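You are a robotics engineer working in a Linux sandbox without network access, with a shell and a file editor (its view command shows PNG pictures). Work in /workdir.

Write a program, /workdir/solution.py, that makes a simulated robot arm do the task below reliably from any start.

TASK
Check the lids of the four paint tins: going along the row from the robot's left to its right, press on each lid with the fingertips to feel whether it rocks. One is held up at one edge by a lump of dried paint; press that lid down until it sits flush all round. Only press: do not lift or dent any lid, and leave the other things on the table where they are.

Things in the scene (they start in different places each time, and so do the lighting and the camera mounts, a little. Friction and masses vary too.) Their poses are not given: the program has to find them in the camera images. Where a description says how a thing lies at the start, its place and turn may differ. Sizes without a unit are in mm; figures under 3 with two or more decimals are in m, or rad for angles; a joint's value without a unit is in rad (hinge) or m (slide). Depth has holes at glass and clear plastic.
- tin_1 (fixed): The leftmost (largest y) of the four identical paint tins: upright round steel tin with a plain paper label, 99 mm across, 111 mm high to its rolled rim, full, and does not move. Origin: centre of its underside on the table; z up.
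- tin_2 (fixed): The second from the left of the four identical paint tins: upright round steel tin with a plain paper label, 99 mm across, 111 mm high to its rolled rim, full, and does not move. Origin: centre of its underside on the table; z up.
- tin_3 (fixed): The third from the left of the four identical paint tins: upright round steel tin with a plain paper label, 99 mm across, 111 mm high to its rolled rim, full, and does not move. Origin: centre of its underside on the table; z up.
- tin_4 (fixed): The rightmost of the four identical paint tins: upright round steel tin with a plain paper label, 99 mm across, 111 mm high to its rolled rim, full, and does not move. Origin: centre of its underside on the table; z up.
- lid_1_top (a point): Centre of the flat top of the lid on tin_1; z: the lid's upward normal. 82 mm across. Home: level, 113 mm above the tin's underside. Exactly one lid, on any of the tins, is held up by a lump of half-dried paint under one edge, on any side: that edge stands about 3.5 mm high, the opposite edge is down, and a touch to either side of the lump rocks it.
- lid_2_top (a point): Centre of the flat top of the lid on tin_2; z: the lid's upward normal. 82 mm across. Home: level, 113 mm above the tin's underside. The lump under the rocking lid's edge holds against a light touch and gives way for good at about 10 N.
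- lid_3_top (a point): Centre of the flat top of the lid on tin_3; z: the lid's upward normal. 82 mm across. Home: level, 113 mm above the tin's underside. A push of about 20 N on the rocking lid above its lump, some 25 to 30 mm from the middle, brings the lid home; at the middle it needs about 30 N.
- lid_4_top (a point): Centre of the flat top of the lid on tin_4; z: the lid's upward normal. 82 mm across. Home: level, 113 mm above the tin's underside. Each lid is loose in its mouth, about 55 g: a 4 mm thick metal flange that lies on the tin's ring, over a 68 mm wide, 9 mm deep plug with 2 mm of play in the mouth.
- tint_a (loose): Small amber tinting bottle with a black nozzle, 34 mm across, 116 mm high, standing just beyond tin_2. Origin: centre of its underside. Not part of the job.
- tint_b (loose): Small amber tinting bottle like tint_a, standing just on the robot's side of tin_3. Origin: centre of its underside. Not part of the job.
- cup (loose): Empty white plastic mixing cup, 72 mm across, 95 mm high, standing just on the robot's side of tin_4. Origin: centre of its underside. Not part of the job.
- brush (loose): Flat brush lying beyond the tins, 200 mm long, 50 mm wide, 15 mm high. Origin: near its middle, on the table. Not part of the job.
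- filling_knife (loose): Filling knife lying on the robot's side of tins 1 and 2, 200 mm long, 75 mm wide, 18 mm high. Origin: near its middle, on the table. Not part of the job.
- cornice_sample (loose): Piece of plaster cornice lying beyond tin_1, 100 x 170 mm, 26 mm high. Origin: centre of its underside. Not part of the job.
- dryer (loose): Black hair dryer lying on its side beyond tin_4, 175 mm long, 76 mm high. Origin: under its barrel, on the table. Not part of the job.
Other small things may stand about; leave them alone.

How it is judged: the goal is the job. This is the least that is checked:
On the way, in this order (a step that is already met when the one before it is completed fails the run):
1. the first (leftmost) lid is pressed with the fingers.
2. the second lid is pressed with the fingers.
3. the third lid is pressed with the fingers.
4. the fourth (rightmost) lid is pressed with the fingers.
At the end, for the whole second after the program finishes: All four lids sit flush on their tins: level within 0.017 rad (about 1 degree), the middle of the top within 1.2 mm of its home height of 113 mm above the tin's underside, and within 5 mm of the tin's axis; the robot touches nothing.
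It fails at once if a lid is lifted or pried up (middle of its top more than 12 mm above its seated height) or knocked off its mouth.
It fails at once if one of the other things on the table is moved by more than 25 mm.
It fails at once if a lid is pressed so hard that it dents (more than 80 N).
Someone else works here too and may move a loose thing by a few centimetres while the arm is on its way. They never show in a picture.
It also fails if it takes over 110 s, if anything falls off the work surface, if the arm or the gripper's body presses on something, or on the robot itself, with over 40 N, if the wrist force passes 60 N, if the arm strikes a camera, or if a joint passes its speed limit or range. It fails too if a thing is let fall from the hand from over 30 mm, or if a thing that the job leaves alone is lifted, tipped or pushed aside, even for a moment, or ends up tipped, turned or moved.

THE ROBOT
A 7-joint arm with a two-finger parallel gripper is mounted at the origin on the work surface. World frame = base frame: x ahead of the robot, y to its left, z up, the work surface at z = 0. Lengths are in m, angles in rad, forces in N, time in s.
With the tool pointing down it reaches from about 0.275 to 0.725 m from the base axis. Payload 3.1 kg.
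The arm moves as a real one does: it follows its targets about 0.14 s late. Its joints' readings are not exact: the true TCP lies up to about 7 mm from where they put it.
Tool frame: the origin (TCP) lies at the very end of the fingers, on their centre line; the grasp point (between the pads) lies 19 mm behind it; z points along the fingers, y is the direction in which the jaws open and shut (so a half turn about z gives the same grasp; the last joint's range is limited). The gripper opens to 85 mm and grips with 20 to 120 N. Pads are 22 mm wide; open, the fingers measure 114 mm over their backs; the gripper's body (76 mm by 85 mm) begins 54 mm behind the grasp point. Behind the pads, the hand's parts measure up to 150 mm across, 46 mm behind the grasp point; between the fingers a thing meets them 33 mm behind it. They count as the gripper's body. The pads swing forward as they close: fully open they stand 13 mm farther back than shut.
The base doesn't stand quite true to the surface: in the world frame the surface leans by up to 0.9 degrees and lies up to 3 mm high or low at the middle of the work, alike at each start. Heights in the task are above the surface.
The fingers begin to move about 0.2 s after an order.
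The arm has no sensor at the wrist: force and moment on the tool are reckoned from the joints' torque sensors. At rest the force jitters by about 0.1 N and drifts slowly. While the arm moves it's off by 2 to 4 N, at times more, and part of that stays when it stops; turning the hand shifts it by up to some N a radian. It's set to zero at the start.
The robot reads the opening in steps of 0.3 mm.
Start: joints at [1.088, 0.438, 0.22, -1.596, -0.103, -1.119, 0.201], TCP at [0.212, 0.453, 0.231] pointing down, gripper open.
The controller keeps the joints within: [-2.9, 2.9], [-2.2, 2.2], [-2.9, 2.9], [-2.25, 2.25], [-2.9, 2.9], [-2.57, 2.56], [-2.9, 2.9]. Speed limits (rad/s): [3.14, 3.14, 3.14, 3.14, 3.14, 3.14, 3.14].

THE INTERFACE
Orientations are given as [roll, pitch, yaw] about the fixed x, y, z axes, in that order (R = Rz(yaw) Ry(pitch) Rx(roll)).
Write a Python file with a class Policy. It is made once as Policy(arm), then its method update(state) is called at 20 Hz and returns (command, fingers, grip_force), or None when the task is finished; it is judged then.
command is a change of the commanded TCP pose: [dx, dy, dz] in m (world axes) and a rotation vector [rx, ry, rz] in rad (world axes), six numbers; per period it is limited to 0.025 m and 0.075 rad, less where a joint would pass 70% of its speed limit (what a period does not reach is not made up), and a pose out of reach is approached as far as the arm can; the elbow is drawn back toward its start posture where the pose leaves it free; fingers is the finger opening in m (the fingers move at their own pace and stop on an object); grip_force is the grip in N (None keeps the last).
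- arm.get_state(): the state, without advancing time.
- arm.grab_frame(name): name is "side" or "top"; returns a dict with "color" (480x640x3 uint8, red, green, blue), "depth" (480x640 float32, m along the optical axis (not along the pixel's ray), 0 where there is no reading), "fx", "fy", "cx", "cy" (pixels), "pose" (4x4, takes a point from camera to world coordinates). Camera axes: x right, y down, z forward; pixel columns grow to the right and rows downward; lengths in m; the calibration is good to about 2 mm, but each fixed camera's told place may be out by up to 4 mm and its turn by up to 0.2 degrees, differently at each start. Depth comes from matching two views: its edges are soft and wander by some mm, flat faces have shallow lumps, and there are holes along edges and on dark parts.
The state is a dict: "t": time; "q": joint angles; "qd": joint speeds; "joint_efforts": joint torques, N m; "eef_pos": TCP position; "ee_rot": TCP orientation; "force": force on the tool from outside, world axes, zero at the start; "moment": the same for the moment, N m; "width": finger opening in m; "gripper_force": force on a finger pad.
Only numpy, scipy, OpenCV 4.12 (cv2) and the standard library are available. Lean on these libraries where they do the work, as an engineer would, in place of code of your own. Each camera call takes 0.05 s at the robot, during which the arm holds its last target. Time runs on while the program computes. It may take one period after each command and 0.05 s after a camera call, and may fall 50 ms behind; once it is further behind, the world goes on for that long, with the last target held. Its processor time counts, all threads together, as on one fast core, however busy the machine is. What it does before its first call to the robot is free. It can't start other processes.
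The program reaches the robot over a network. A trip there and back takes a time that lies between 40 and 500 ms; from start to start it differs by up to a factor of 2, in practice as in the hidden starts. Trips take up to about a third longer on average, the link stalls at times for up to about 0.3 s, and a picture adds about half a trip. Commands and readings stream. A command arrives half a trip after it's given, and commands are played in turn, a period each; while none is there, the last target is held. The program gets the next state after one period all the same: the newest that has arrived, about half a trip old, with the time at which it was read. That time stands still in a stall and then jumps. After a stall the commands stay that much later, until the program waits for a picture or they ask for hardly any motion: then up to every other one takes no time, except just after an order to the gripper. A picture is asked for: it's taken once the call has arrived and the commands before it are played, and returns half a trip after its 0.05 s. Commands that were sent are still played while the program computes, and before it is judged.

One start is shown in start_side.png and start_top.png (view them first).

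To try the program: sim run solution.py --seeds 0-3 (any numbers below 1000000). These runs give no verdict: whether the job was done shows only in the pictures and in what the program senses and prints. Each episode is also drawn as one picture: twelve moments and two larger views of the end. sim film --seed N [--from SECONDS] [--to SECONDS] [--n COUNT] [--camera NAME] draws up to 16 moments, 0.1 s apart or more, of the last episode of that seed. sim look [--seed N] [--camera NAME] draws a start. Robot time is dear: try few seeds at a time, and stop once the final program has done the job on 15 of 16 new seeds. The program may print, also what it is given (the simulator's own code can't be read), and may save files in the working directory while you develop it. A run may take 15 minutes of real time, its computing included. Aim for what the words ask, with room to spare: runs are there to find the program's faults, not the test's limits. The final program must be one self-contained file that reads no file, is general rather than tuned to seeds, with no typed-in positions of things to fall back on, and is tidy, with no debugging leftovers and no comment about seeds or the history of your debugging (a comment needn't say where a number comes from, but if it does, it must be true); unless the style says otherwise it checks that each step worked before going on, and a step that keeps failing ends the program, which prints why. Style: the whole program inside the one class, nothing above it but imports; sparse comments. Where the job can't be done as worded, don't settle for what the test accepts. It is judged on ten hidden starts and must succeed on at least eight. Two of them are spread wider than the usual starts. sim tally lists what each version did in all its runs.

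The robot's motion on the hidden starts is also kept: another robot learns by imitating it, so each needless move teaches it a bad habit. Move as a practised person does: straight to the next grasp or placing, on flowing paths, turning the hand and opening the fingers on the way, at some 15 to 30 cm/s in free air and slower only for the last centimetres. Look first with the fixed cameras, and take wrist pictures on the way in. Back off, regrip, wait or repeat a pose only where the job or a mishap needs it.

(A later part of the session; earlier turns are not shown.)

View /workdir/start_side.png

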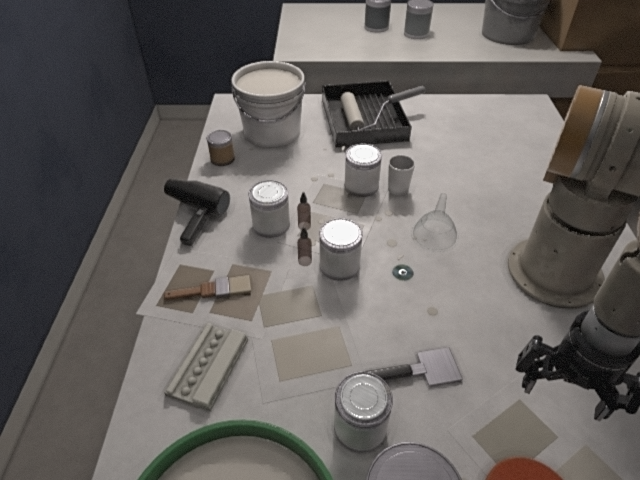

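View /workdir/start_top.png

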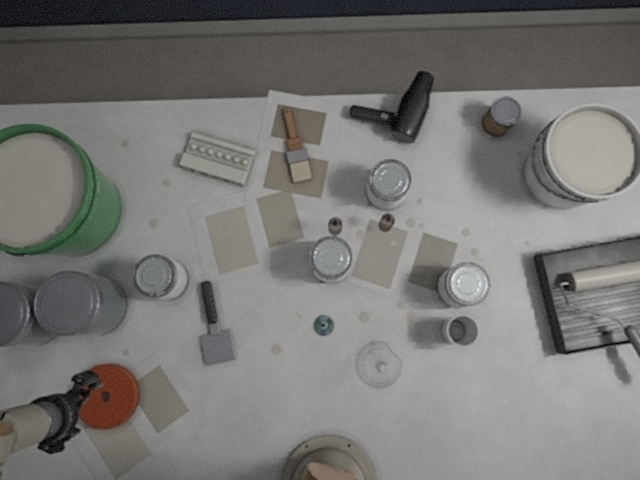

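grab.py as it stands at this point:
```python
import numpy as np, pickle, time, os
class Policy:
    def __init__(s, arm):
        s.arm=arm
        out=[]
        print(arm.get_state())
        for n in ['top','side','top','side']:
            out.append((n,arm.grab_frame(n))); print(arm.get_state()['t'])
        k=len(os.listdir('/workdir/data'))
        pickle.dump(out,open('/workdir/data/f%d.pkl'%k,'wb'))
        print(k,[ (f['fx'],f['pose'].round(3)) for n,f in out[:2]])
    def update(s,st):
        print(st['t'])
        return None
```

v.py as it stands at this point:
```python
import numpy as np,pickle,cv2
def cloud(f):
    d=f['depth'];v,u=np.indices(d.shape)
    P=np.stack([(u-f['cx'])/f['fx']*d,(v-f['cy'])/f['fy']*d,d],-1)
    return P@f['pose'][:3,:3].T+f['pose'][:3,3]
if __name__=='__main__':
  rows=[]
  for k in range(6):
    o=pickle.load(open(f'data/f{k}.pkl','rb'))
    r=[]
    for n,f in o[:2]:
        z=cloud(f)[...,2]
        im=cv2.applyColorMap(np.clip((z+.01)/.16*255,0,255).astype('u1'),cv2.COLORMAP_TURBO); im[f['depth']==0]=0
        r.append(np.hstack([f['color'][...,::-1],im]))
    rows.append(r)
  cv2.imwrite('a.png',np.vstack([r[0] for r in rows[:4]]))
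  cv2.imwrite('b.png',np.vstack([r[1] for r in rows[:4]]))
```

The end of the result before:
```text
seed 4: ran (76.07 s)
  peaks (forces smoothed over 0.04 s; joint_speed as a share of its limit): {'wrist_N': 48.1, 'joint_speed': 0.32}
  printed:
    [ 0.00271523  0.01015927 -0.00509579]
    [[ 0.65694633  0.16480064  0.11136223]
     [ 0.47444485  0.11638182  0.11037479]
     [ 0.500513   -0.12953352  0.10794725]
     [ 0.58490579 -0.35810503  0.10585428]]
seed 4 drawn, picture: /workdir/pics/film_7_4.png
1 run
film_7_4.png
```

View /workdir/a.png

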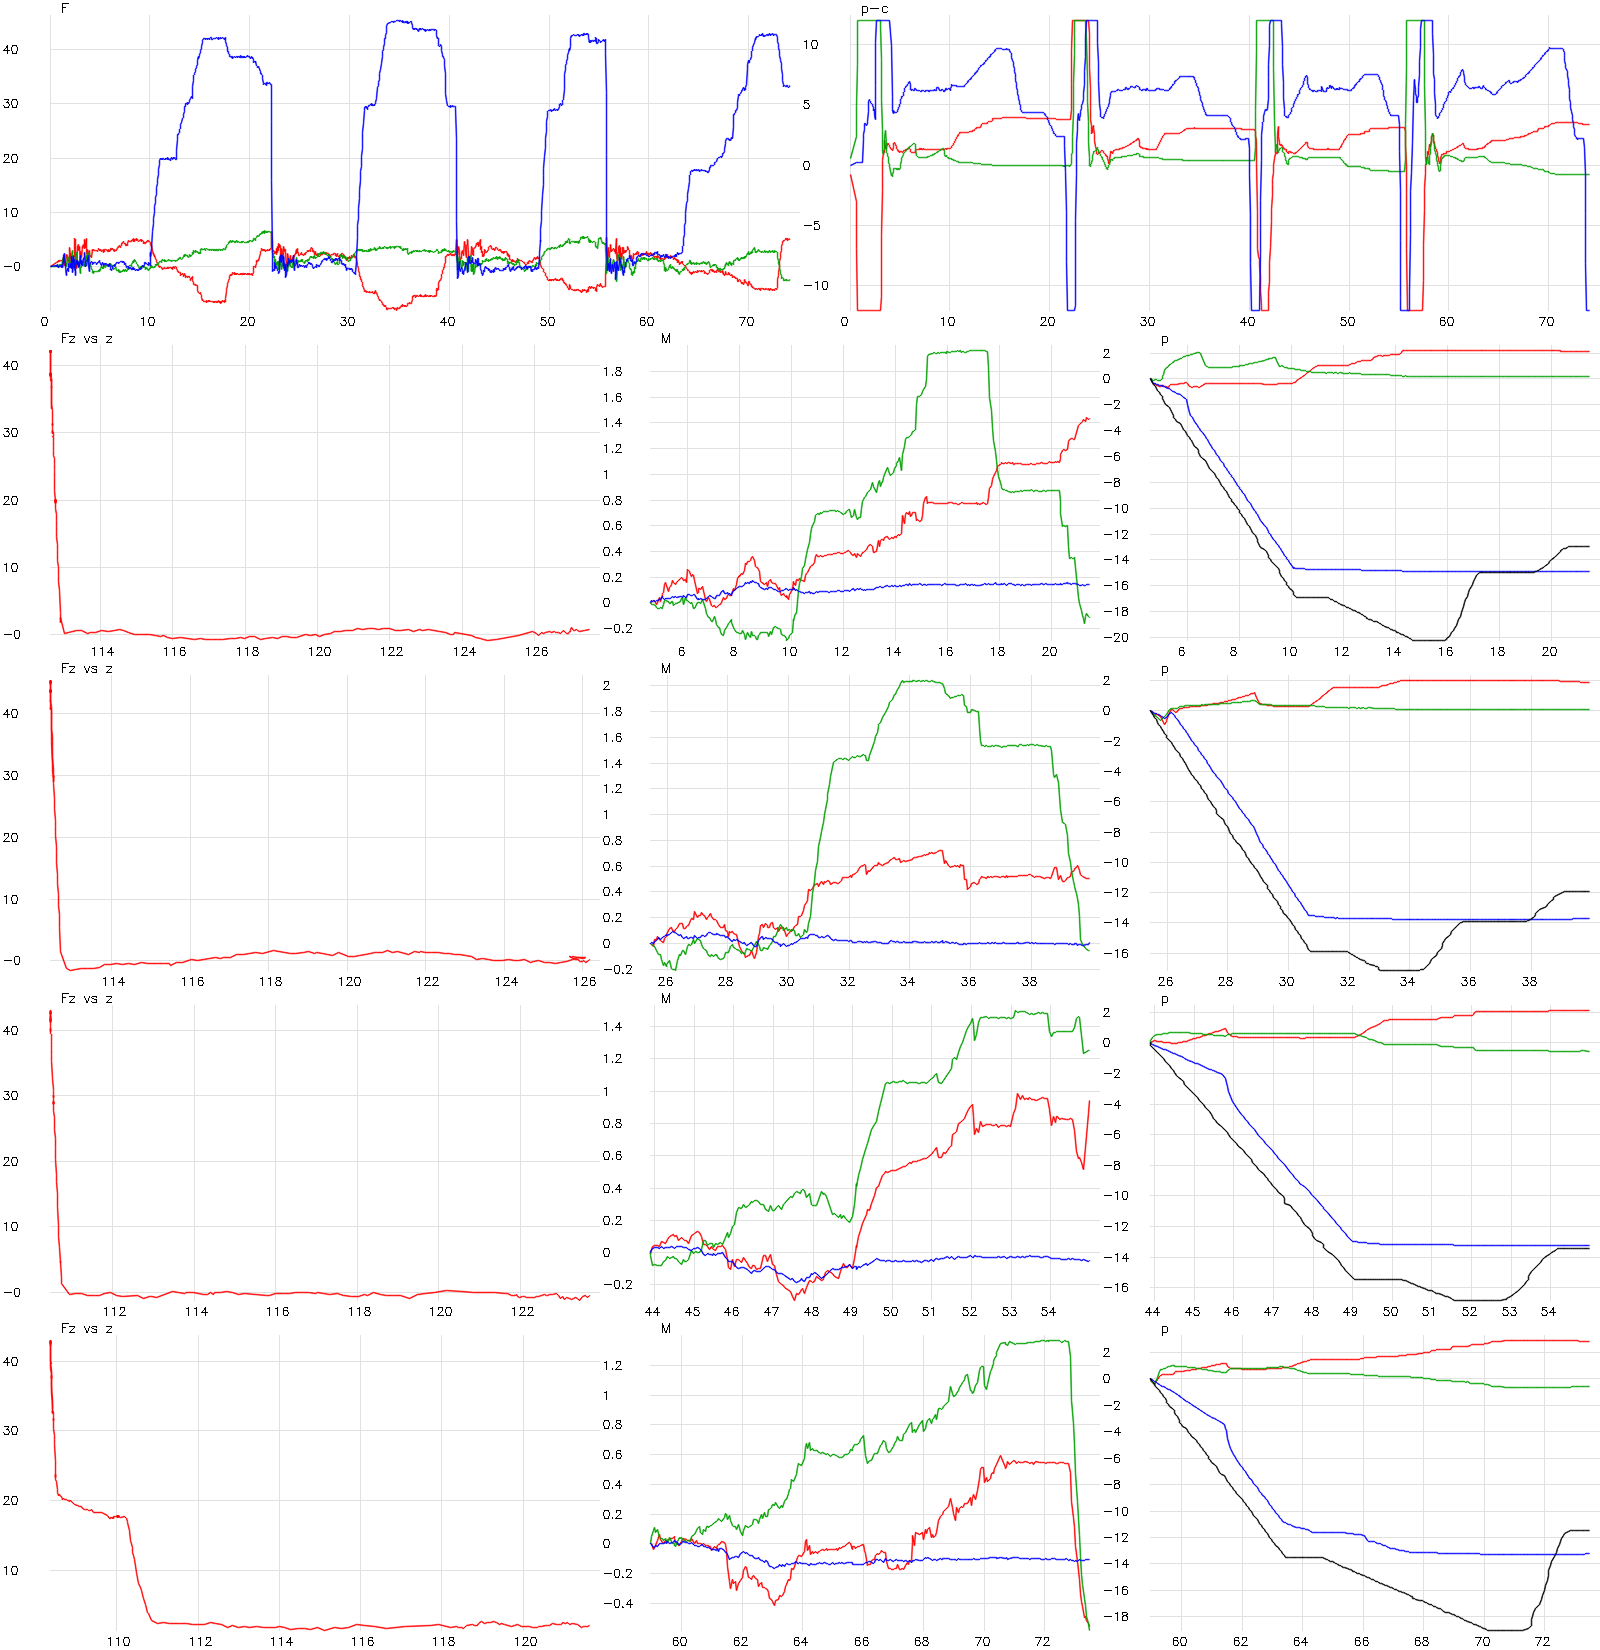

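```bash
cd /workdir; cat > d.py <<'E'
import pickle,numpy as np
from v import cloud
np.set_printoptions(suppress=True,linewidth=200)
L=pickle.load(open('data/e1.pkl','rb'));g=lambda k:np.array([l[k] for l in L])
t,p,c,F,M,tag,R,W=g('t'),g('eef_pos'),g('cmd'),g('force'),g('moment'),g('tag'),g('ee_rot'),g('width')
R[:,0]=np.where(R[:,0]<0,R[:,0]+np.pi,R[:,0]-np.pi)
for i in (1,3):
    k=np.argmax(tag=='hold%d'%i)
    for j in range(k-6,k+22):print(j-k,t[j].round(3),(p[j]*1e3).round(2),(c[j,2]*1e3).round(2),F[j].round(1),R[j].round(4))
for j in range(1,len(t)):
    if tag[j]!=tag[j-1]:print(tag[j],t[j].round(2),((p[j]-c[j])*1e3).round(1),R[j].round(4),W[j].round(4),L[j]['q'].round(2))
print(np.unique(np.diff(t).round(3),return_counts=True)); print(W[:40].round(3))
f=pickle.load(open('data/f0.pkl','rb'))[0][1];P=cloud(f)
for u,v in((70,300),(40,180),(580,150),(495,115),(100,200)):print(P[v,u].round(3))
E
python3 d.py
```

View /workdir/pics/film_7_4.png

```text
-6 30.492 [475.76 117.03 113.22] 107.07 [ 2.1  2.2 -1.2] [-0.0018 -0.0078  1.5704]
-5 30.542 [475.76 117.03 113.06] 106.92 [ 1.7  2.4 -1.4] [-0.0017 -0.0078  1.5704]
-4 30.583 [475.76 117.02 112.94] 106.77 [ 1.7  2.6 -1.5] [-0.0018 -0.0078  1.5704]
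-3 30.617 [475.76 117.03 112.84] 106.62 [ 1.8  2.6 -1.2] [-0.0018 -0.0078  1.5704]
-2 30.667 [475.76 117.02 112.71] 106.47 [1.4 3.  1. ] [-0.0017 -0.0078  1.5704]
-1 30.717 [475.82 117.01 112.7 ] 106.32 [1.3 2.9 1.6] [-0.0019 -0.0077  1.5704]
0 30.792 [475.93 117.   112.67] 106.32 [0.4 3.  5.4] [-0.0021 -0.0077  1.5704]
1 30.842 [476.01 116.99 112.65] 106.32 [0.1 3.1 7.6] [-0.0024 -0.0077  1.5704]
2 30.892 [476.08 116.97 112.64] 106.32 [-0.4  3.1  8.9] [-0.0025 -0.0077  1.5703]
3 30.942 [476.16 116.96 112.63] 106.32 [-0.7  2.9 10.7] [-0.0027 -0.0076  1.5703]
4 30.992 [476.24 116.95 112.62] 106.32 [-1.3  3.  12.5] [-0.0029 -0.0076  1.5703]
5 31.042 [476.31 116.94 112.61] 106.32 [-1.8  3.2 14. ] [-0.0031 -0.0076  1.5703]
6 31.092 [476.39 116.93 112.6 ] 106.32 [-1.9  3.  15.9] [-0.0033 -0.0076  1.5703]
7 31.142 [476.47 116.92 112.59] 106.32 [-2.4  2.9 17.6] [-0.0035 -0.0076  1.5703]
8 31.175 [476.52 116.91 112.58] 106.32 [-2.5  2.9 18.5] [-0.0036 -0.0076  1.5702]
9 31.225 [476.6  116.91 112.57] 106.32 [-2.8  3.1 20.4] [-0.0038 -0.0075  1.5702]
10 31.275 [476.69 116.9  112.56] 106.32 [-3.   3.  21.8] [-0.004  -0.0075  1.5702]
11 31.3 [476.73 116.89 112.56] 106.32 [-3.2  3.1 22.8] [-0.0041 -0.0075  1.5702]
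12 31.35 [476.8  116.88 112.54] 106.32 [-3.5  2.8 24.7] [-0.0042 -0.0075  1.5702]
13 31.4 [476.88 116.87 112.53] 106.32 [-4.   2.8 26.3] [-0.0044 -0.0075  1.5702]
14 31.492 [476.99 116.85 112.52] 106.32 [-4.4  2.9 28.8] [-0.0047 -0.0075  1.5701]
15 31.542 [477.02 116.85 112.52] 106.32 [-4.5  2.7 29.4] [-0.0048 -0.0074  1.5702]
16 31.6 [477.03 116.85 112.52] 106.32 [-4.5  2.9 29.3] [-0.0049 -0.0074  1.5702]
17 31.65 [477.03 116.85 112.52] 106.32 [-4.6  2.9 29.4] [-0.0049 -0.0074  1.5703]
18 31.7 [477.02 116.85 112.52] 106.32 [-4.6  2.8 29.3] [-0.0049 -0.0074  1.5703]
19 31.742 [477.02 116.85 112.52] 106.32 [-4.8  3.  29.5] [-0.0049 -0.0074  1.5704]
20 31.792 [477.03 116.85 112.51] 106.32 [-4.6  2.8 29. ] [-0.0049 -0.0073  1.5704]
21 31.842 [477.03 116.85 112.52] 106.32 [-4.6  2.7 29.4] [-0.0049 -0.0073  1.5705]
-6 63.192 [ 586.27 -357.4   111.29] 104.95 [ 0.5 -0.9  2.4] [-0.0018 -0.0079  1.5705]
-5 63.242 [ 586.28 -357.38  111.14] 104.8 [ 0.9 -0.9  2.5] [-0.0018 -0.0079  1.5705]
-4 63.292 [ 586.29 -357.37  110.99] 104.65 [ 0.6 -1.   2.4] [-0.0019 -0.0079  1.5705]
-3 63.342 [ 586.3  -357.37  110.85] 104.5 [ 0.8 -0.8  2.8] [-0.0019 -0.0079  1.5705]
-2 63.392 [ 586.32 -357.4   110.78] 104.35 [ 0.5 -0.6  3.8] [-0.0019 -0.0078  1.5705]
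-1 63.417 [ 586.33 -357.41  110.76] 104.2 [ 0.3 -0.7  3.9] [-0.0019 -0.0078  1.5705]
0 63.467 [ 586.35 -357.41  110.7 ] 104.2 [ 0.4 -0.5  5.1] [-0.002  -0.0078  1.5705]
1 63.517 [ 586.37 -357.43  110.65] 104.2 [ 0.2 -0.5  6. ] [-0.002  -0.0077  1.5705]
2 63.558 [ 586.41 -357.46  110.6 ] 104.2 [ 0.2 -0.4  7.1] [-0.0021 -0.0076  1.5705]
3 63.575 [ 586.42 -357.47  110.59] 104.2 [ 0.2 -0.2  7.5] [-0.0022 -0.0075  1.5705]
4 63.625 [ 586.45 -357.49  110.54] 104.2 [-0.1  0.1  8.2] [-0.0023 -0.0075  1.5705]
5 63.675 [ 586.48 -357.51  110.49] 104.2 [-0.   0.2  9.7] [-0.0023 -0.0074  1.5705]
6 63.792 [ 586.58 -357.59  110.42] 104.2 [-0.3  0.4 11.5] [-0.0026 -0.0071  1.5706]
7 63.833 [ 586.61 -357.62  110.4 ] 104.2 [-0.6  0.4 12.1] [-0.0026 -0.007   1.5705]
8 63.85 [ 586.61 -357.62  110.39] 104.2 [-0.7  0.5 12.6] [-0.0026 -0.007   1.5705]
9 63.9 [ 586.66 -357.66  110.37] 104.2 [-0.8  0.6 13.3] [-0.0028 -0.0069  1.5705]
10 63.95 [ 586.7  -357.7   110.34] 104.2 [-0.7  0.6 14.3] [-0.0029 -0.0068  1.5706]
11 64.042 [ 586.78 -357.78  110.31] 104.2 [-0.9  0.6 15.6] [-0.0031 -0.0065  1.5705]
12 64.092 [ 586.79 -357.79  110.27] 104.2 [-1.2  1.  16.8] [-0.0031 -0.0065  1.5705]
13 64.117 [ 586.8  -357.79  110.26] 104.2 [-1.4  1.  16.9] [-0.0031 -0.0065  1.5705]
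14 64.167 [ 586.87 -357.85  110.25] 104.2 [-1.1  0.5 17.4] [-0.0033 -0.0063  1.5706]
15 64.217 [ 586.89 -357.87  110.17] 104.2 [-1.4  0.8 17.7] [-0.0034 -0.0063  1.5705]
16 64.267 [ 586.93 -357.9   110.09] 104.2 [-1.1  0.3 17.6] [-0.0035 -0.0062  1.5706]
17 64.317 [ 586.93 -357.9   110.05] 104.2 [-1.3  0.6 17.7] [-0.0035 -0.0062  1.5706]
18 64.367 [ 586.93 -357.91  110.04] 104.2 [-1.2  0.5 17.6] [-0.0035 -0.0061  1.5706]
19 64.425 [ 586.93 -357.9   110.04] 104.2 [-1.   0.7 17.6] [-0.0035 -0.0061  1.5706]
20 64.475 [ 586.93 -357.9   110.03] 104.2 [-1.1  0.6 17.7] [-0.0035 -0.0061  1.5706]
21 64.525 [ 586.93 -357.9   110.03] 104.2 [-1.1  0.4 17.8] [-0.0035 -0.0061  1.5706]
seek0 4.57 [ 1.7 -0.3  4.3] [-0.002  -0.0082  1.5687] 0.0 [ 0.13  0.92  0.43 -1.02 -0.35 -1.26 -1.06]
hold0 10.28 [1.6 0.4 6.6] [-0.0025 -0.0078  1.57  ] 0.0 [ 0.13  0.93  0.43 -1.04 -0.36 -1.23 -1.05]
press0_0 11.48 [2.7 0.2 6.5] [-0.0055 -0.0077  1.5695] 0.0 [ 0.13  0.93  0.43 -1.04 -0.36 -1.23 -1.05]
back0_0 15.95 [ 3.9 -0.   9.6] [-0.0086 -0.0078  1.5687] 0.0 [ 0.13  0.93  0.43 -1.04 -0.36 -1.22 -1.05]
press0_1 18.09 [ 3.8 -0.1  4.4] [-0.0083 -0.0076  1.5688] 0.0 [ 0.13  0.93  0.43 -1.04 -0.36 -1.22 -1.05]
back0_1 19.32 [ 3.8 -0.1  4.4] [-0.0083 -0.0076  1.5688] 0.0 [ 0.13  0.93  0.43 -1.04 -0.36 -1.22 -1.05]
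up 21.53 [ 3.8 -0.1  1.6] [-0.0078 -0.0074  1.5687] 0.0 [ 0.13  0.93  0.43 -1.04 -0.36 -1.23 -1.05]
go1 22.14 [  4.6   0.1 -37.6] [-0.0078 -0.0074  1.5687] 0.0 [ 0.13  0.93  0.43 -1.04 -0.36 -1.23 -1.05]
seek1 25.43 [1.  0.3 4. ] [-0.0015 -0.0069  1.5698] 0.0 [ 0.22  0.56  0.18 -1.77 -0.13 -0.82 -1.11]
hold1 30.79 [1.5 0.6 6.3] [-0.0021 -0.0077  1.5704] 0.0 [ 0.24  0.59  0.16 -1.77 -0.12 -0.79 -1.12]
press1_0 31.99 [2.6 0.5 6.2] [-0.005  -0.0073  1.5706] 0.0 [ 0.24  0.59  0.16 -1.76 -0.12 -0.78 -1.12]
back1_0 34.37 [3.1 0.4 7.3] [-0.0064 -0.0069  1.5709] 0.0 [ 0.24  0.6   0.15 -1.76 -0.12 -0.78 -1.12]
press1_1 36.57 [3.  0.4 4.1] [-0.0063 -0.0072  1.5713] 0.0 [ 0.24  0.6   0.15 -1.76 -0.11 -0.78 -1.12]
back1_1 37.72 [3.  0.4 4.1] [-0.0063 -0.0072  1.5713] 0.0 [ 0.24  0.6   0.15 -1.76 -0.11 -0.78 -1.12]
up 39.99 [2.9 0.4 1.4] [-0.0059 -0.0073  1.5716] 0.0 [ 0.24  0.6   0.15 -1.76 -0.11 -0.78 -1.12]
go2 40.58 [  2.8   1.4 -37.8] [-0.0059 -0.0072  1.5716] 0.0 [ 0.24  0.6   0.15 -1.76 -0.11 -0.78 -1.12]
seek2 43.88 [1.  0.  3.9] [-0.0013 -0.0073  1.5694] 0.0 [-0.27  0.62  0.18 -1.65 -0.12 -0.87 -1.62]
hold2 49.09 [1.4 0.6 6.4] [-0.0019 -0.0076  1.5704] 0.0 [-0.28  0.64  0.19 -1.67 -0.14 -0.84 -1.6 ]
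press2_0 50.28 [ 2.5 -0.1  6.2] [-0.0044 -0.006   1.5705] 0.0 [-0.28  0.64  0.19 -1.67 -0.14 -0.84 -1.6 ]
back2_0 52.84 [ 3.  -0.5  7.5] [-0.0058 -0.0052  1.5703] 0.0 [-0.28  0.64  0.19 -1.67 -0.14 -0.84 -1.6 ]
up 55.02 [ 3.1 -0.5  3.3] [-0.0058 -0.0052  1.5704] 0.0 [-0.28  0.64  0.19 -1.67 -0.14 -0.84 -1.6 ]
go3 55.61 [  2.8   0.5 -35.9] [-0.0057 -0.0052  1.5706] 0.0 [-0.28  0.64  0.19 -1.67 -0.14 -0.84 -1.6 ]
seek3 58.94 [ 0.6 -0.2  3.9] [-0.0007 -0.0068  1.5693] 0.0 [-0.66  0.95  0.44 -0.97 -0.36 -1.29 -1.86]
hold3 63.47 [1.4 0.7 6.5] [-0.002  -0.0078  1.5705] -0.0 [-0.67  0.96  0.45 -0.99 -0.38 -1.27 -1.85]
press3_0 64.64 [2.  0.2 5.9] [-0.0035 -0.0061  1.5706] -0.0 [-0.67  0.96  0.45 -0.99 -0.38 -1.26 -1.85]
back3_0 71.37 [ 3.5 -0.8  9.6] [-0.0073 -0.0033  1.5705] -0.0 [-0.67  0.96  0.45 -0.99 -0.38 -1.26 -1.85]
up 73.59 [ 3.4 -0.8  1.4] [-0.0064 -0.0037  1.5704] 0.0 [-0.67  0.96  0.45 -0.99 -0.38 -1.26 -1.85]
(array([0.   , 0.008, 0.017, 0.025, 0.033, 0.042, 0.05 , 0.058, 0.067, 0.075, 0.083, 0.092, 0.1  , 0.108, 0.117, 0.125, 0.133, 0.142, 0.15 , 0.158, 0.175, 0.192, 0.225, 0.25 , 0.642]), array([ 43,  23,  41,  55,  71, 114, 896,  59,  44,  27,  20,  14,  15,   9,  10,   7,   6,   4,   3,   5,   1,   1,   1,   1,   1]))
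[0.085 0.085 0.085 0.085 0.085 0.085 0.085 0.085 0.085 0.085 0.085 0.085 0.085 0.085 0.085 0.085 0.072 0.07  0.067 0.06  0.053 0.034 0.026 0.018 0.01  0.002 0.    0.    0.    0.    0.    0.    0.
 0.    0.    0.    0.    0.    0.    0.   ]
[0.414 0.547 0.176]
[0.672 0.609 0.223]
[ 0.732 -0.595  0.171]
[ 0.861 -0.439  0.081]
[0.63  0.483 0.204]
```

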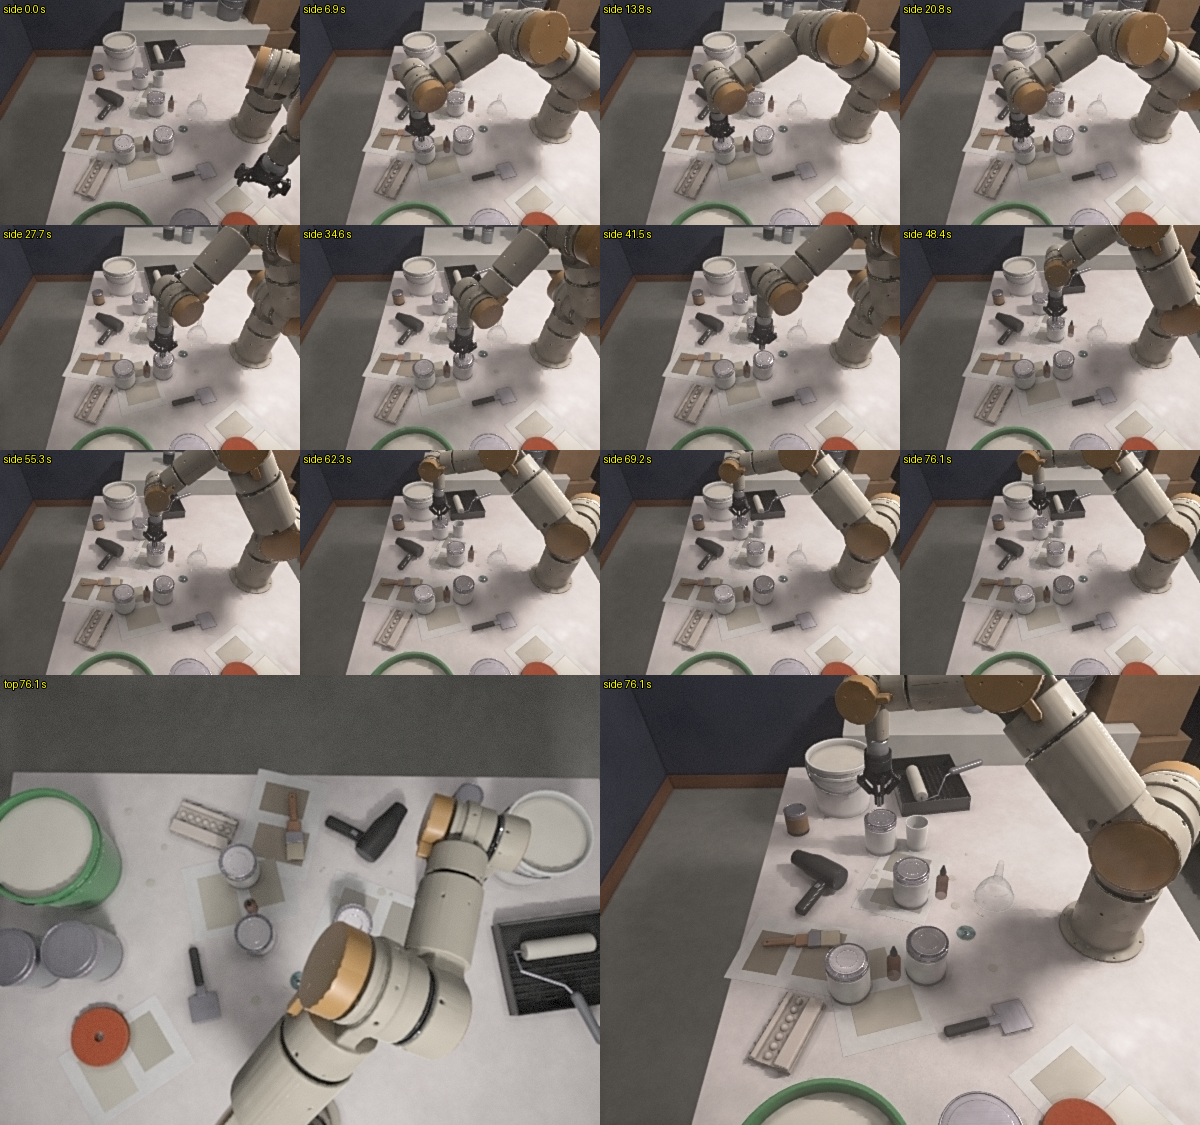

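```bash
cd /workdir; cat > solution.py <<'E'
from collections import deque

import cv2
import numpy as np
from scipy.spatial.transform import Rotation


class Policy:
    """Feels each lid with the shut fingertips and pushes home the one that moves under them."""

    DT = 0.05
    GRIP = 120.0
    TINS = 4
    LID_HEIGHT = 0.113
    LID_RADIUS = 0.041
    CELL = 0.002

    SPEED = 0.24
    CLEARANCE = 0.045
    FIRST_GAP = 0.011       # slow stretch above a lid whose height is known by camera only
    NEXT_GAP = 0.005        # the same, once a lid has been touched
    SHORTFALL = 0.004       # how far the arm stays above its target when going down
    MAX_DEPTH = 0.025
    LEAD = 0.0018           # travel that may be under way, unseen, when the fingers land

    ARM_STIFFNESS = 12e3
    SEATED_COMPLIANCE = 8e-6
    TOUCH_FORCE = 4.0
    FEEL_FORCE = 22.0
    SEAT_FORCE = 39.0
    ROCK_TRAVEL = 0.0003
    SEAT_TRAVEL = 0.0012

    class Failure(Exception):
        pass

    def __init__(self, arm):
        self.arm = arm
        self.state = arm.get_state()
        self.target = np.array(self.state["eef_pos"])
        self.turn = np.zeros(3)
        self.trail = deque([self.target], maxlen=40)
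        self.forces = deque(maxlen=20)
        self.lags = deque([0.8], maxlen=9)
        self.height_error = None
        self.steps = self.run()

    def update(self, state):
        self.state = state
        command = next(self.steps, None)
        if command is None:
            return None
        self.target = self.target + command[:3]
        self.trail.append(self.target)
        return command, 0.0, self.GRIP

    def run(self):
        try:
            lids = self.look()
            yield from self.check_lids(lids)
        except self.Failure as failure:
            print(f"Stopped: {failure}")
        if self.height_error is not None:
            yield from self.withdraw()

    def check_lids(self, lids):
        for force in (self.FEEL_FORCE, self.SEAT_FORCE):
            seated = False
            for number, lid in enumerate(lids, 1):
                yield from self.travel(lid)
                give = yield from self.press(lid, force)
                if give < self.ROCK_TRAVEL:
                    print(f"Lid {number} is firm.")
                    continue
                print(f"Lid {number} rocked and went down {give * 1e3:.1f} mm.")
                seated = True
            if seated:
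                return
        raise self.Failure("no lid moved, even under a full push")

    # Seeing

    def look(self):
        for _ in range(3):
            points = self.point_cloud(self.arm.grab_frame("top"))
            plane = self.fit_table(points)
            heights = points[:, 2] - points[:, :2] @ plane[:2] - plane[2]
            centres = self.find_lids(points[abs(heights - self.LID_HEIGHT) < 0.013, :2])
            if len(centres) == self.TINS:
                break
        else:
            raise self.Failure(f"found {len(centres)} tins, not {self.TINS}")

        off_hand = np.linalg.norm(points[:, :2] - self.target[:2], axis=1) > 0.13
        self.obstacles = points[(heights > 0.05) & (points[:, 2] < self.target[2]) & off_hand]

        # Square to the table, with the hand's narrow side along the row.
        lean = Rotation.from_rotvec([plane[1], -plane[0], 0.0])
        self.turn = (lean * Rotation.from_euler("z", np.pi / 2 - self.state["ee_rot"][2])).as_rotvec()

        centres = centres[np.argsort(-centres[:, 1])]
        return np.c_[centres, centres @ plane[:2] + plane[2] + self.LID_HEIGHT]

    @staticmethod
    def point_cloud(frame):
        v, u = np.nonzero(frame["depth"])
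        z = frame["depth"][v, u]
        local = np.c_[(u - frame["cx"]) / frame["fx"] * z, (v - frame["cy"]) / frame["fy"] * z, z]
        points = local @ frame["pose"][:3, :3].T + frame["pose"][:3, 3]
        return points[(points[:, 0] > 0.15) & (np.hypot(points[:, 0], points[:, 1]) < 0.9)]

    @staticmethod
    def fit_table(points):
        points = points[abs(points[:, 2]) < 0.03][::7]
        design = np.c_[points[:, :2], np.ones(len(points))]
        inliers = np.ones(len(points), bool)
        for tolerance in (0.012, 0.006, 0.004, 0.004):
            plane = np.linalg.lstsq(design[inliers], points[inliers, 2], rcond=None)[0]
            inliers = abs(design @ plane - points[:, 2]) < tolerance
        return plane

    def find_lids(self, xy):
        """Centres of the filled, lid-sized discs among the points at lid height."""
        if len(xy) == 0:
            return np.empty((0, 2))
        origin = xy.min(axis=0) - 0.1
        cells = np.rint((xy - origin) / self.CELL).astype(int)
        grid = np.zeros(cells.max(axis=0) + 50, np.float32)
        grid[tuple(cells.T)] = 1
        grid = cv2.morphologyEx(grid, cv2.MORPH_CLOSE, np.ones((3, 3)))

        radius = np.hypot(*np.mgrid[-32:33, -32:33]) * self.CELL
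        disc, ring = radius < self.LID_RADIUS, (radius > 0.056) & (radius < 0.064)
        score = cv2.filter2D(grid, -1, disc / disc.sum() - ring / ring.sum())
        filled = np.argwhere(grid) * self.CELL + origin
        centres = []
        while len(centres) < self.TINS and score.max() > 0.6:
            row, column = np.unravel_index(score.argmax(), score.shape)
            cv2.circle(score, (int(column), int(row)), int(2 * self.LID_RADIUS / self.CELL), 0, -1)
            centre = np.array([row, column]) * self.CELL + origin
            for _ in range(4):
                centre = filled[np.linalg.norm(filled - centre, axis=1) < 0.052].mean(axis=0)
            centres.append(centre)
        return np.array(centres)

    # Moving

    @staticmethod
    def ease(u):
        u = np.clip(u, 0.0, 1.0)
        return u * u * (3 - 2 * u)

    @property
    def lag(self):
        """Time from giving a command to reading its effect."""
        return float(np.median(self.lags))

    @property
    def creep(self):
        return min(self.LEAD / self.lag, 0.004)

    def safe_height(self, goal):
        span = goal[:2] - self.target[:2]
        offsets = self.obstacles[:, :2] - self.target[:2]
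        along = np.clip(offsets @ span / (span @ span), 0.0, 1.0)
        near = np.linalg.norm(offsets - np.outer(along, span), axis=1) < 0.04
        return self.obstacles[near, 2].max(initial=goal[2]) + self.CLEARANCE

    def travel(self, spot):
        """One arc from here to just above the spot, ending at creeping speed."""
        gap = self.FIRST_GAP if self.height_error is None else self.NEXT_GAP + self.height_error
        start, goal = self.target, spot + [0.0, 0.0, gap - self.SHORTFALL]
        top = max(start[2], self.safe_height(spot))
        rise_time = 0.5
        cross_start = 0.25 if top > start[2] else 0.0
        cross_time = 0.35 + np.linalg.norm((goal - start)[:2]) / self.SPEED
        drop_time = 0.45 + (top - goal[2]) / self.SPEED
        drop_start = cross_start + cross_time - 0.55 * drop_time

        t = np.arange(0.0, drop_start + drop_time + self.DT, self.DT)
        cross = self.ease((t - cross_start) / cross_time)
        creep = self.creep * np.maximum(t - drop_start, 0.0)
        z = (top - start[2]) * self.ease(t / rise_time) - creep
        z += (goal[2] - top + creep[-1]) * self.ease((t - drop_start) / drop_time)
        path = np.c_[np.outer(cross, (goal - start)[:2]), z, np.outer(cross, self.turn)]
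        self.turn = np.zeros(3)
        for command in np.diff(path, axis=0):
            self.measure_lag()
            self.forces.append(self.state["force"][2])
            yield command

    def measure_lag(self):
        trail = np.array(self.trail)[::-1, :2]
        age = np.linalg.norm(trail - self.state["eef_pos"][:2], axis=1).argmin()
        if 0 < age < len(trail) - 1 and np.linalg.norm(trail[age + 1] - trail[age]) > 0.004:
            self.lags.append((age + 1) * self.DT)

    def withdraw(self):
        for rise in np.diff(self.ease(np.linspace(0.0, 1.0, 13))) * 0.06:
            yield np.array([0.0, 0.0, rise, 0.0, 0.0, 0.0])

    # Feeling

    def press(self, spot, force):
        """Press with the given force, or fully if the lid moves; return how far it moved."""
        touch_z = None
        deadline = self.state["t"] + 20.0
        while self.state["t"] < deadline:
            z = self.state["eef_pos"][2]
            load = self.state["force"][2] - np.median(self.forces)
            speed = self.creep
            if load < self.TOUCH_FORCE:
                self.forces.append(self.state["force"][2])
                touch_z = None
                if z < spot[2] - self.MAX_DEPTH:
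                    raise self.Failure("the fingers met no lid where one was seen")
            else:
                if touch_z is None:
                    touch_z = z
                give = touch_z - z - self.SEATED_COMPLIANCE * (load - self.TOUCH_FORCE)
                wanted = self.SEAT_FORCE if give > self.ROCK_TRAVEL else force
                if load > wanted:
                    self.height_error = z - spot[2]
                    return give
                # Commands still under way will add to the force that is read now.
                pending = self.trail[-min(round(self.lag / self.DT), len(self.trail))][2] - self.target[2]
                missing = (wanted + 3.0 - load) / self.ARM_STIFFNESS - pending
                speed = np.clip(missing / 0.2, 0.0, speed)
            yield np.array([0.0, 0.0, -speed * self.DT, 0.0, 0.0, 0.0])
        raise self.Failure("the press did not reach its force")
E
cat > mk.py <<'E'
import sys
src=open('solution.py').read().replace('class Policy:','class Base:')
extra=open(sys.argv[1]).read() if len(sys.argv)>1 else ''
open('dev.py','w').write(src+'''
import pickle,os,time
class Policy(Base):
    def __init__(s,arm):
        s.log=[];s.tag='';s.n=0;s.info=[];super().__init__(arm)
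    def update(s,st):
        r=super().update(st)
        s.log.append(dict(st,cmd=s.target.copy(),tag=s.tag,lag=s.lag,base=np.median(s.forces) if s.forces else 0))
        if r is None:
            name='/workdir/data/r%d_%d.pkl'%(time.time(),s.lids[0,0]*1e5%1000);pickle.dump((s.log,s.info),open(name,'wb'));print(name)
        return r
    def look(s):
        s.lids=super().look();print(s.lids.round(3).tolist());return s.lids
    def travel(s,*a):
        s.n+=1;s.tag='go%d'%s.n
        yield from super().travel(*a)
    def press(s,spot,*a):
        s.tag='pr%d'%s.n;t=s.state['t']
        g=yield from super().press(spot,*a)
        s.info.append((s.n,spot,g));s.tag='af%d'%s.n
        print('   give %s  zerr %.2f lag %.2f base %.1f dur %.1f  xyerr %s'%(np.round(np.array(g)*1e3,2),(s.state['eef_pos'][2]-spot[2])*1e3,s.lag,np.median(s.forces),s.state['t']-t,((s.state['eef_pos']-spot)[:2]*1e3).round(1)))
        return g
'''+extra)
E
cat > off.py <<'E'
import pickle,numpy as np,time
from solution import Policy
for k in range(6):
  o=pickle.load(open(f'data/f{k}.pkl','rb'))
  for j in (0,2):
    class A:
        def get_state(s):return dict(eef_pos=np.array([.211,.452,.227]),ee_rot=[3.14,0,1.13])
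        def grab_frame(s,n):return o[j][1]
    p=Policy(A());t=time.time();l=p.look();print(k,(l*1e3).round(0).tolist(),round(time.time()-t,3),[p.safe_height(x).round(3) for x in l])
E
python3 off.py; python3 mk.py; sim run dev.py --seeds 0-3
```

```text
0 [[621.0, 209.0, 123.0], [598.0, -30.0, 121.0], [543.0, -189.0, 119.0], [441.0, -349.0, 117.0]] 0.074 [np.float64(0.175), np.float64(0.174), np.float64(0.172), np.float64(0.167)]
0 [[621.0, 209.0, 123.0], [597.0, -30.0, 121.0], [544.0, -186.0, 119.0], [440.0, -349.0, 118.0]] 0.04 [np.float64(0.178), np.float64(0.171), np.float64(0.17), np.float64(0.168)]
1 [[475.0, 254.0, 123.0], [447.0, 123.0, 122.0], [675.0, -34.0, 122.0], [528.0, -262.0, 119.0]] 0.045 [np.float64(0.175), np.float64(0.175), np.float64(0.174), np.float64(0.174)]
1 [[474.0, 253.0, 123.0], [448.0, 122.0, 122.0], [674.0, -34.0, 122.0], [527.0, -260.0, 119.0]] 0.041 [np.float64(0.174), np.float64(0.176), np.float64(0.173), np.float64(0.173)]
2 [[657.0, 264.0, 112.0], [567.0, 90.0, 111.0], [510.0, -108.0, 109.0], [619.0, -311.0, 109.0]] 0.046 [np.float64(0.166), np.float64(0.165), np.float64(0.161), np.float64(0.161)]
2 [[656.0, 262.0, 112.0], [566.0, 89.0, 111.0], [512.0, -108.0, 109.0], [617.0, -311.0, 109.0]] 0.041 [np.float64(0.166), np.float64(0.166), np.float64(0.162), np.float64(0.162)]
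3 [[593.0, 154.0, 121.0], [490.0, 48.0, 120.0], [581.0, -212.0, 118.0], [518.0, -374.0, 117.0]] 0.049 [np.float64(0.173), np.float64(0.172), np.float64(0.171), np.float64(0.17)]
3 [[592.0, 153.0, 121.0], [490.0, 45.0, 120.0], [581.0, -214.0, 119.0], [521.0, -375.0, 117.0]] 0.046 [np.float64(0.171), np.float64(0.173), np.float64(0.173), np.float64(0.172)]
4 [[561.0, 256.0, 114.0], [467.0, 48.0, 112.0], [512.0, -78.0, 111.0], [615.0, -365.0, 109.0]] 0.046 [np.float64(0.165), np.float64(0.168), np.float64(0.168), np.float64(0.168)]
4 [[560.0, 259.0, 114.0], [468.0, 49.0, 112.0], [512.0, -79.0, 111.0], [614.0, -365.0, 109.0]] 0.042 [np.float64(0.166), np.float64(0.165), np.float64(0.165), np.float64(0.165)]
5 [[657.0, 165.0, 112.0], [475.0, 116.0, 110.0], [501.0, -129.0, 108.0], [585.0, -358.0, 107.0]] 0.043 [np.float64(0.164), np.float64(0.164), np.float64(0.16), np.float64(0.162)]
5 [[658.0, 165.0, 112.0], [475.0, 117.0, 110.0], [500.0, -129.0, 108.0], [585.0, -359.0, 107.0]] 0.042 [np.float64(0.164), np.float64(0.164), np.float64(0.162), np.float64(0.162)]
seed 0: ran (28.09 s)
  peaks (forces smoothed over 0.04 s; joint_speed as a share of its limit): {'wrist_N': 41.58, 'joint_speed': 0.3}
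  printed:
    [[0.475, 0.254, 0.123], [0.447, 0.123, 0.122], [0.675, -0.034, 0.122], [0.528, -0.262, 0.119]]
       give -0.03  zerr -10.09 lag 0.50 base -0.8 dur 7.1  xyerr [2.5 0.8]
    Lid 1 is firm.
       give -0.04  zerr -9.60 lag 0.55 base -1.3 dur 2.3  xyerr [2.1 0.4]
    Lid 2 is firm.
       give -0.03  zerr -10.58 lag 0.55 base -1.0 dur 3.6  xyerr [2.6 0.1]
    Lid 3 is firm.
       give 1.77  zerr -10.08 lag 0.55 base -1.6 dur 4.7  xyerr [ 2.9 -1.5]
    Lid 4 rocked and went down 1.8 mm.
    /workdir/data/r1799220493_496.pkl
seed 1: ran (29.05 s)
  peaks (forces smoothed over 0.04 s; joint_speed as a share of its limit): {'wrist_N': 42.88, 'joint_speed': 0.26}
  printed:
    [[0.621, 0.209, 0.123], [0.598, -0.03, 0.121], [0.543, -0.189, 0.119], [0.441, -0.349, 0.117]]
       give 1.65  zerr -10.38 lag 0.50 base 2.3 dur 9.5  xyerr [ 4.1 -0.2]
    Lid 1 rocked and went down 1.7 mm.
       give -0.03  zerr -9.63 lag 0.50 base -0.1 dur 2.7  xyerr [2.4 0.1]
    Lid 2 is firm.
       give -0.03  zerr -9.24 lag 0.55 base -0.7 dur 3.0  xyerr [ 1.8 -0.3]
    Lid 3 is firm.
       give -0.02  zerr -8.86 lag 0.55 base -0.2 dur 3.1  xyerr [2.1 0.3]
    Lid 4 is firm.
    /workdir/data/r1799220497_55.pkl
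seed 2: ran (33.27 s)
  peaks (forces smoothed over 0.04 s; joint_speed as a share of its limit): {'wrist_N': 41.17, 'joint_speed': 0.27}
  printed:
    [[0.593, 0.154, 0.121], [0.49, 0.048, 0.12], [0.581, -0.212, 0.118], [0.518, -0.374, 0.117]]
       give -0.02  zerr -8.52 lag 0.65 base 0.9 dur 9.2  xyerr [2.5 1. ]
    Lid 1 is firm.
       give -0.03  zerr -7.74 lag 0.70 base 0.8 dur 2.8  xyerr [1.6 0.4]
    Lid 2 is firm.
       give 2.11  zerr -8.71 lag 0.65 base -1.6 dur 5.6  xyerr [ 3.  -0.6]
    Lid 3 rocked and went down 2.1 mm.
       give -0.01  zerr -8.51 lag 0.75 base 0.1 dur 5.0  xyerr [2.3 0.3]
    Lid 4 is firm.
    /workdir/data/r1799220502_253.pkl
seed 3: ran (25.74 s)
  peaks (forces smoothed over 0.04 s; joint_speed as a share of its limit): {'wrist_N': 41.77, 'joint_speed': 0.28}
  printed:
    [[0.657, 0.264, 0.112], [0.567, 0.09, 0.111], [0.51, -0.108, 0.109], [0.619, -0.311, 0.109]]
       give -0.03  zerr 1.52 lag 0.50 base -1.6 dur 4.8  xyerr [2.4 0.9]
    Lid 1 is firm.
       give -0.02  zerr 1.58 lag 0.55 base -1.7 dur 3.0  xyerr [2.4 0. ]
    Lid 2 is firm.
       give 1.98  zerr 1.41 lag 0.50 base -2.2 dur 3.4  xyerr [ 2.4 -0.2]
    Lid 3 rocked and went down 2.0 mm.
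       give 0.01  zerr 0.39 lag 0.55 base -1.4 dur 3.8  xyerr [ 2.1 -0.2]
    Lid 4 is firm.
    /workdir/data/r1799220492_715.pkl
seed 0 drawn, picture: /workdir/pics/film_11_0.png
seed 1 drawn, picture: /workdir/pics/film_11_1.png
seed 2 drawn, picture: /workdir/pics/film_11_2.png
seed 3 drawn, picture: /workdir/pics/film_11_3.png
4 run
```

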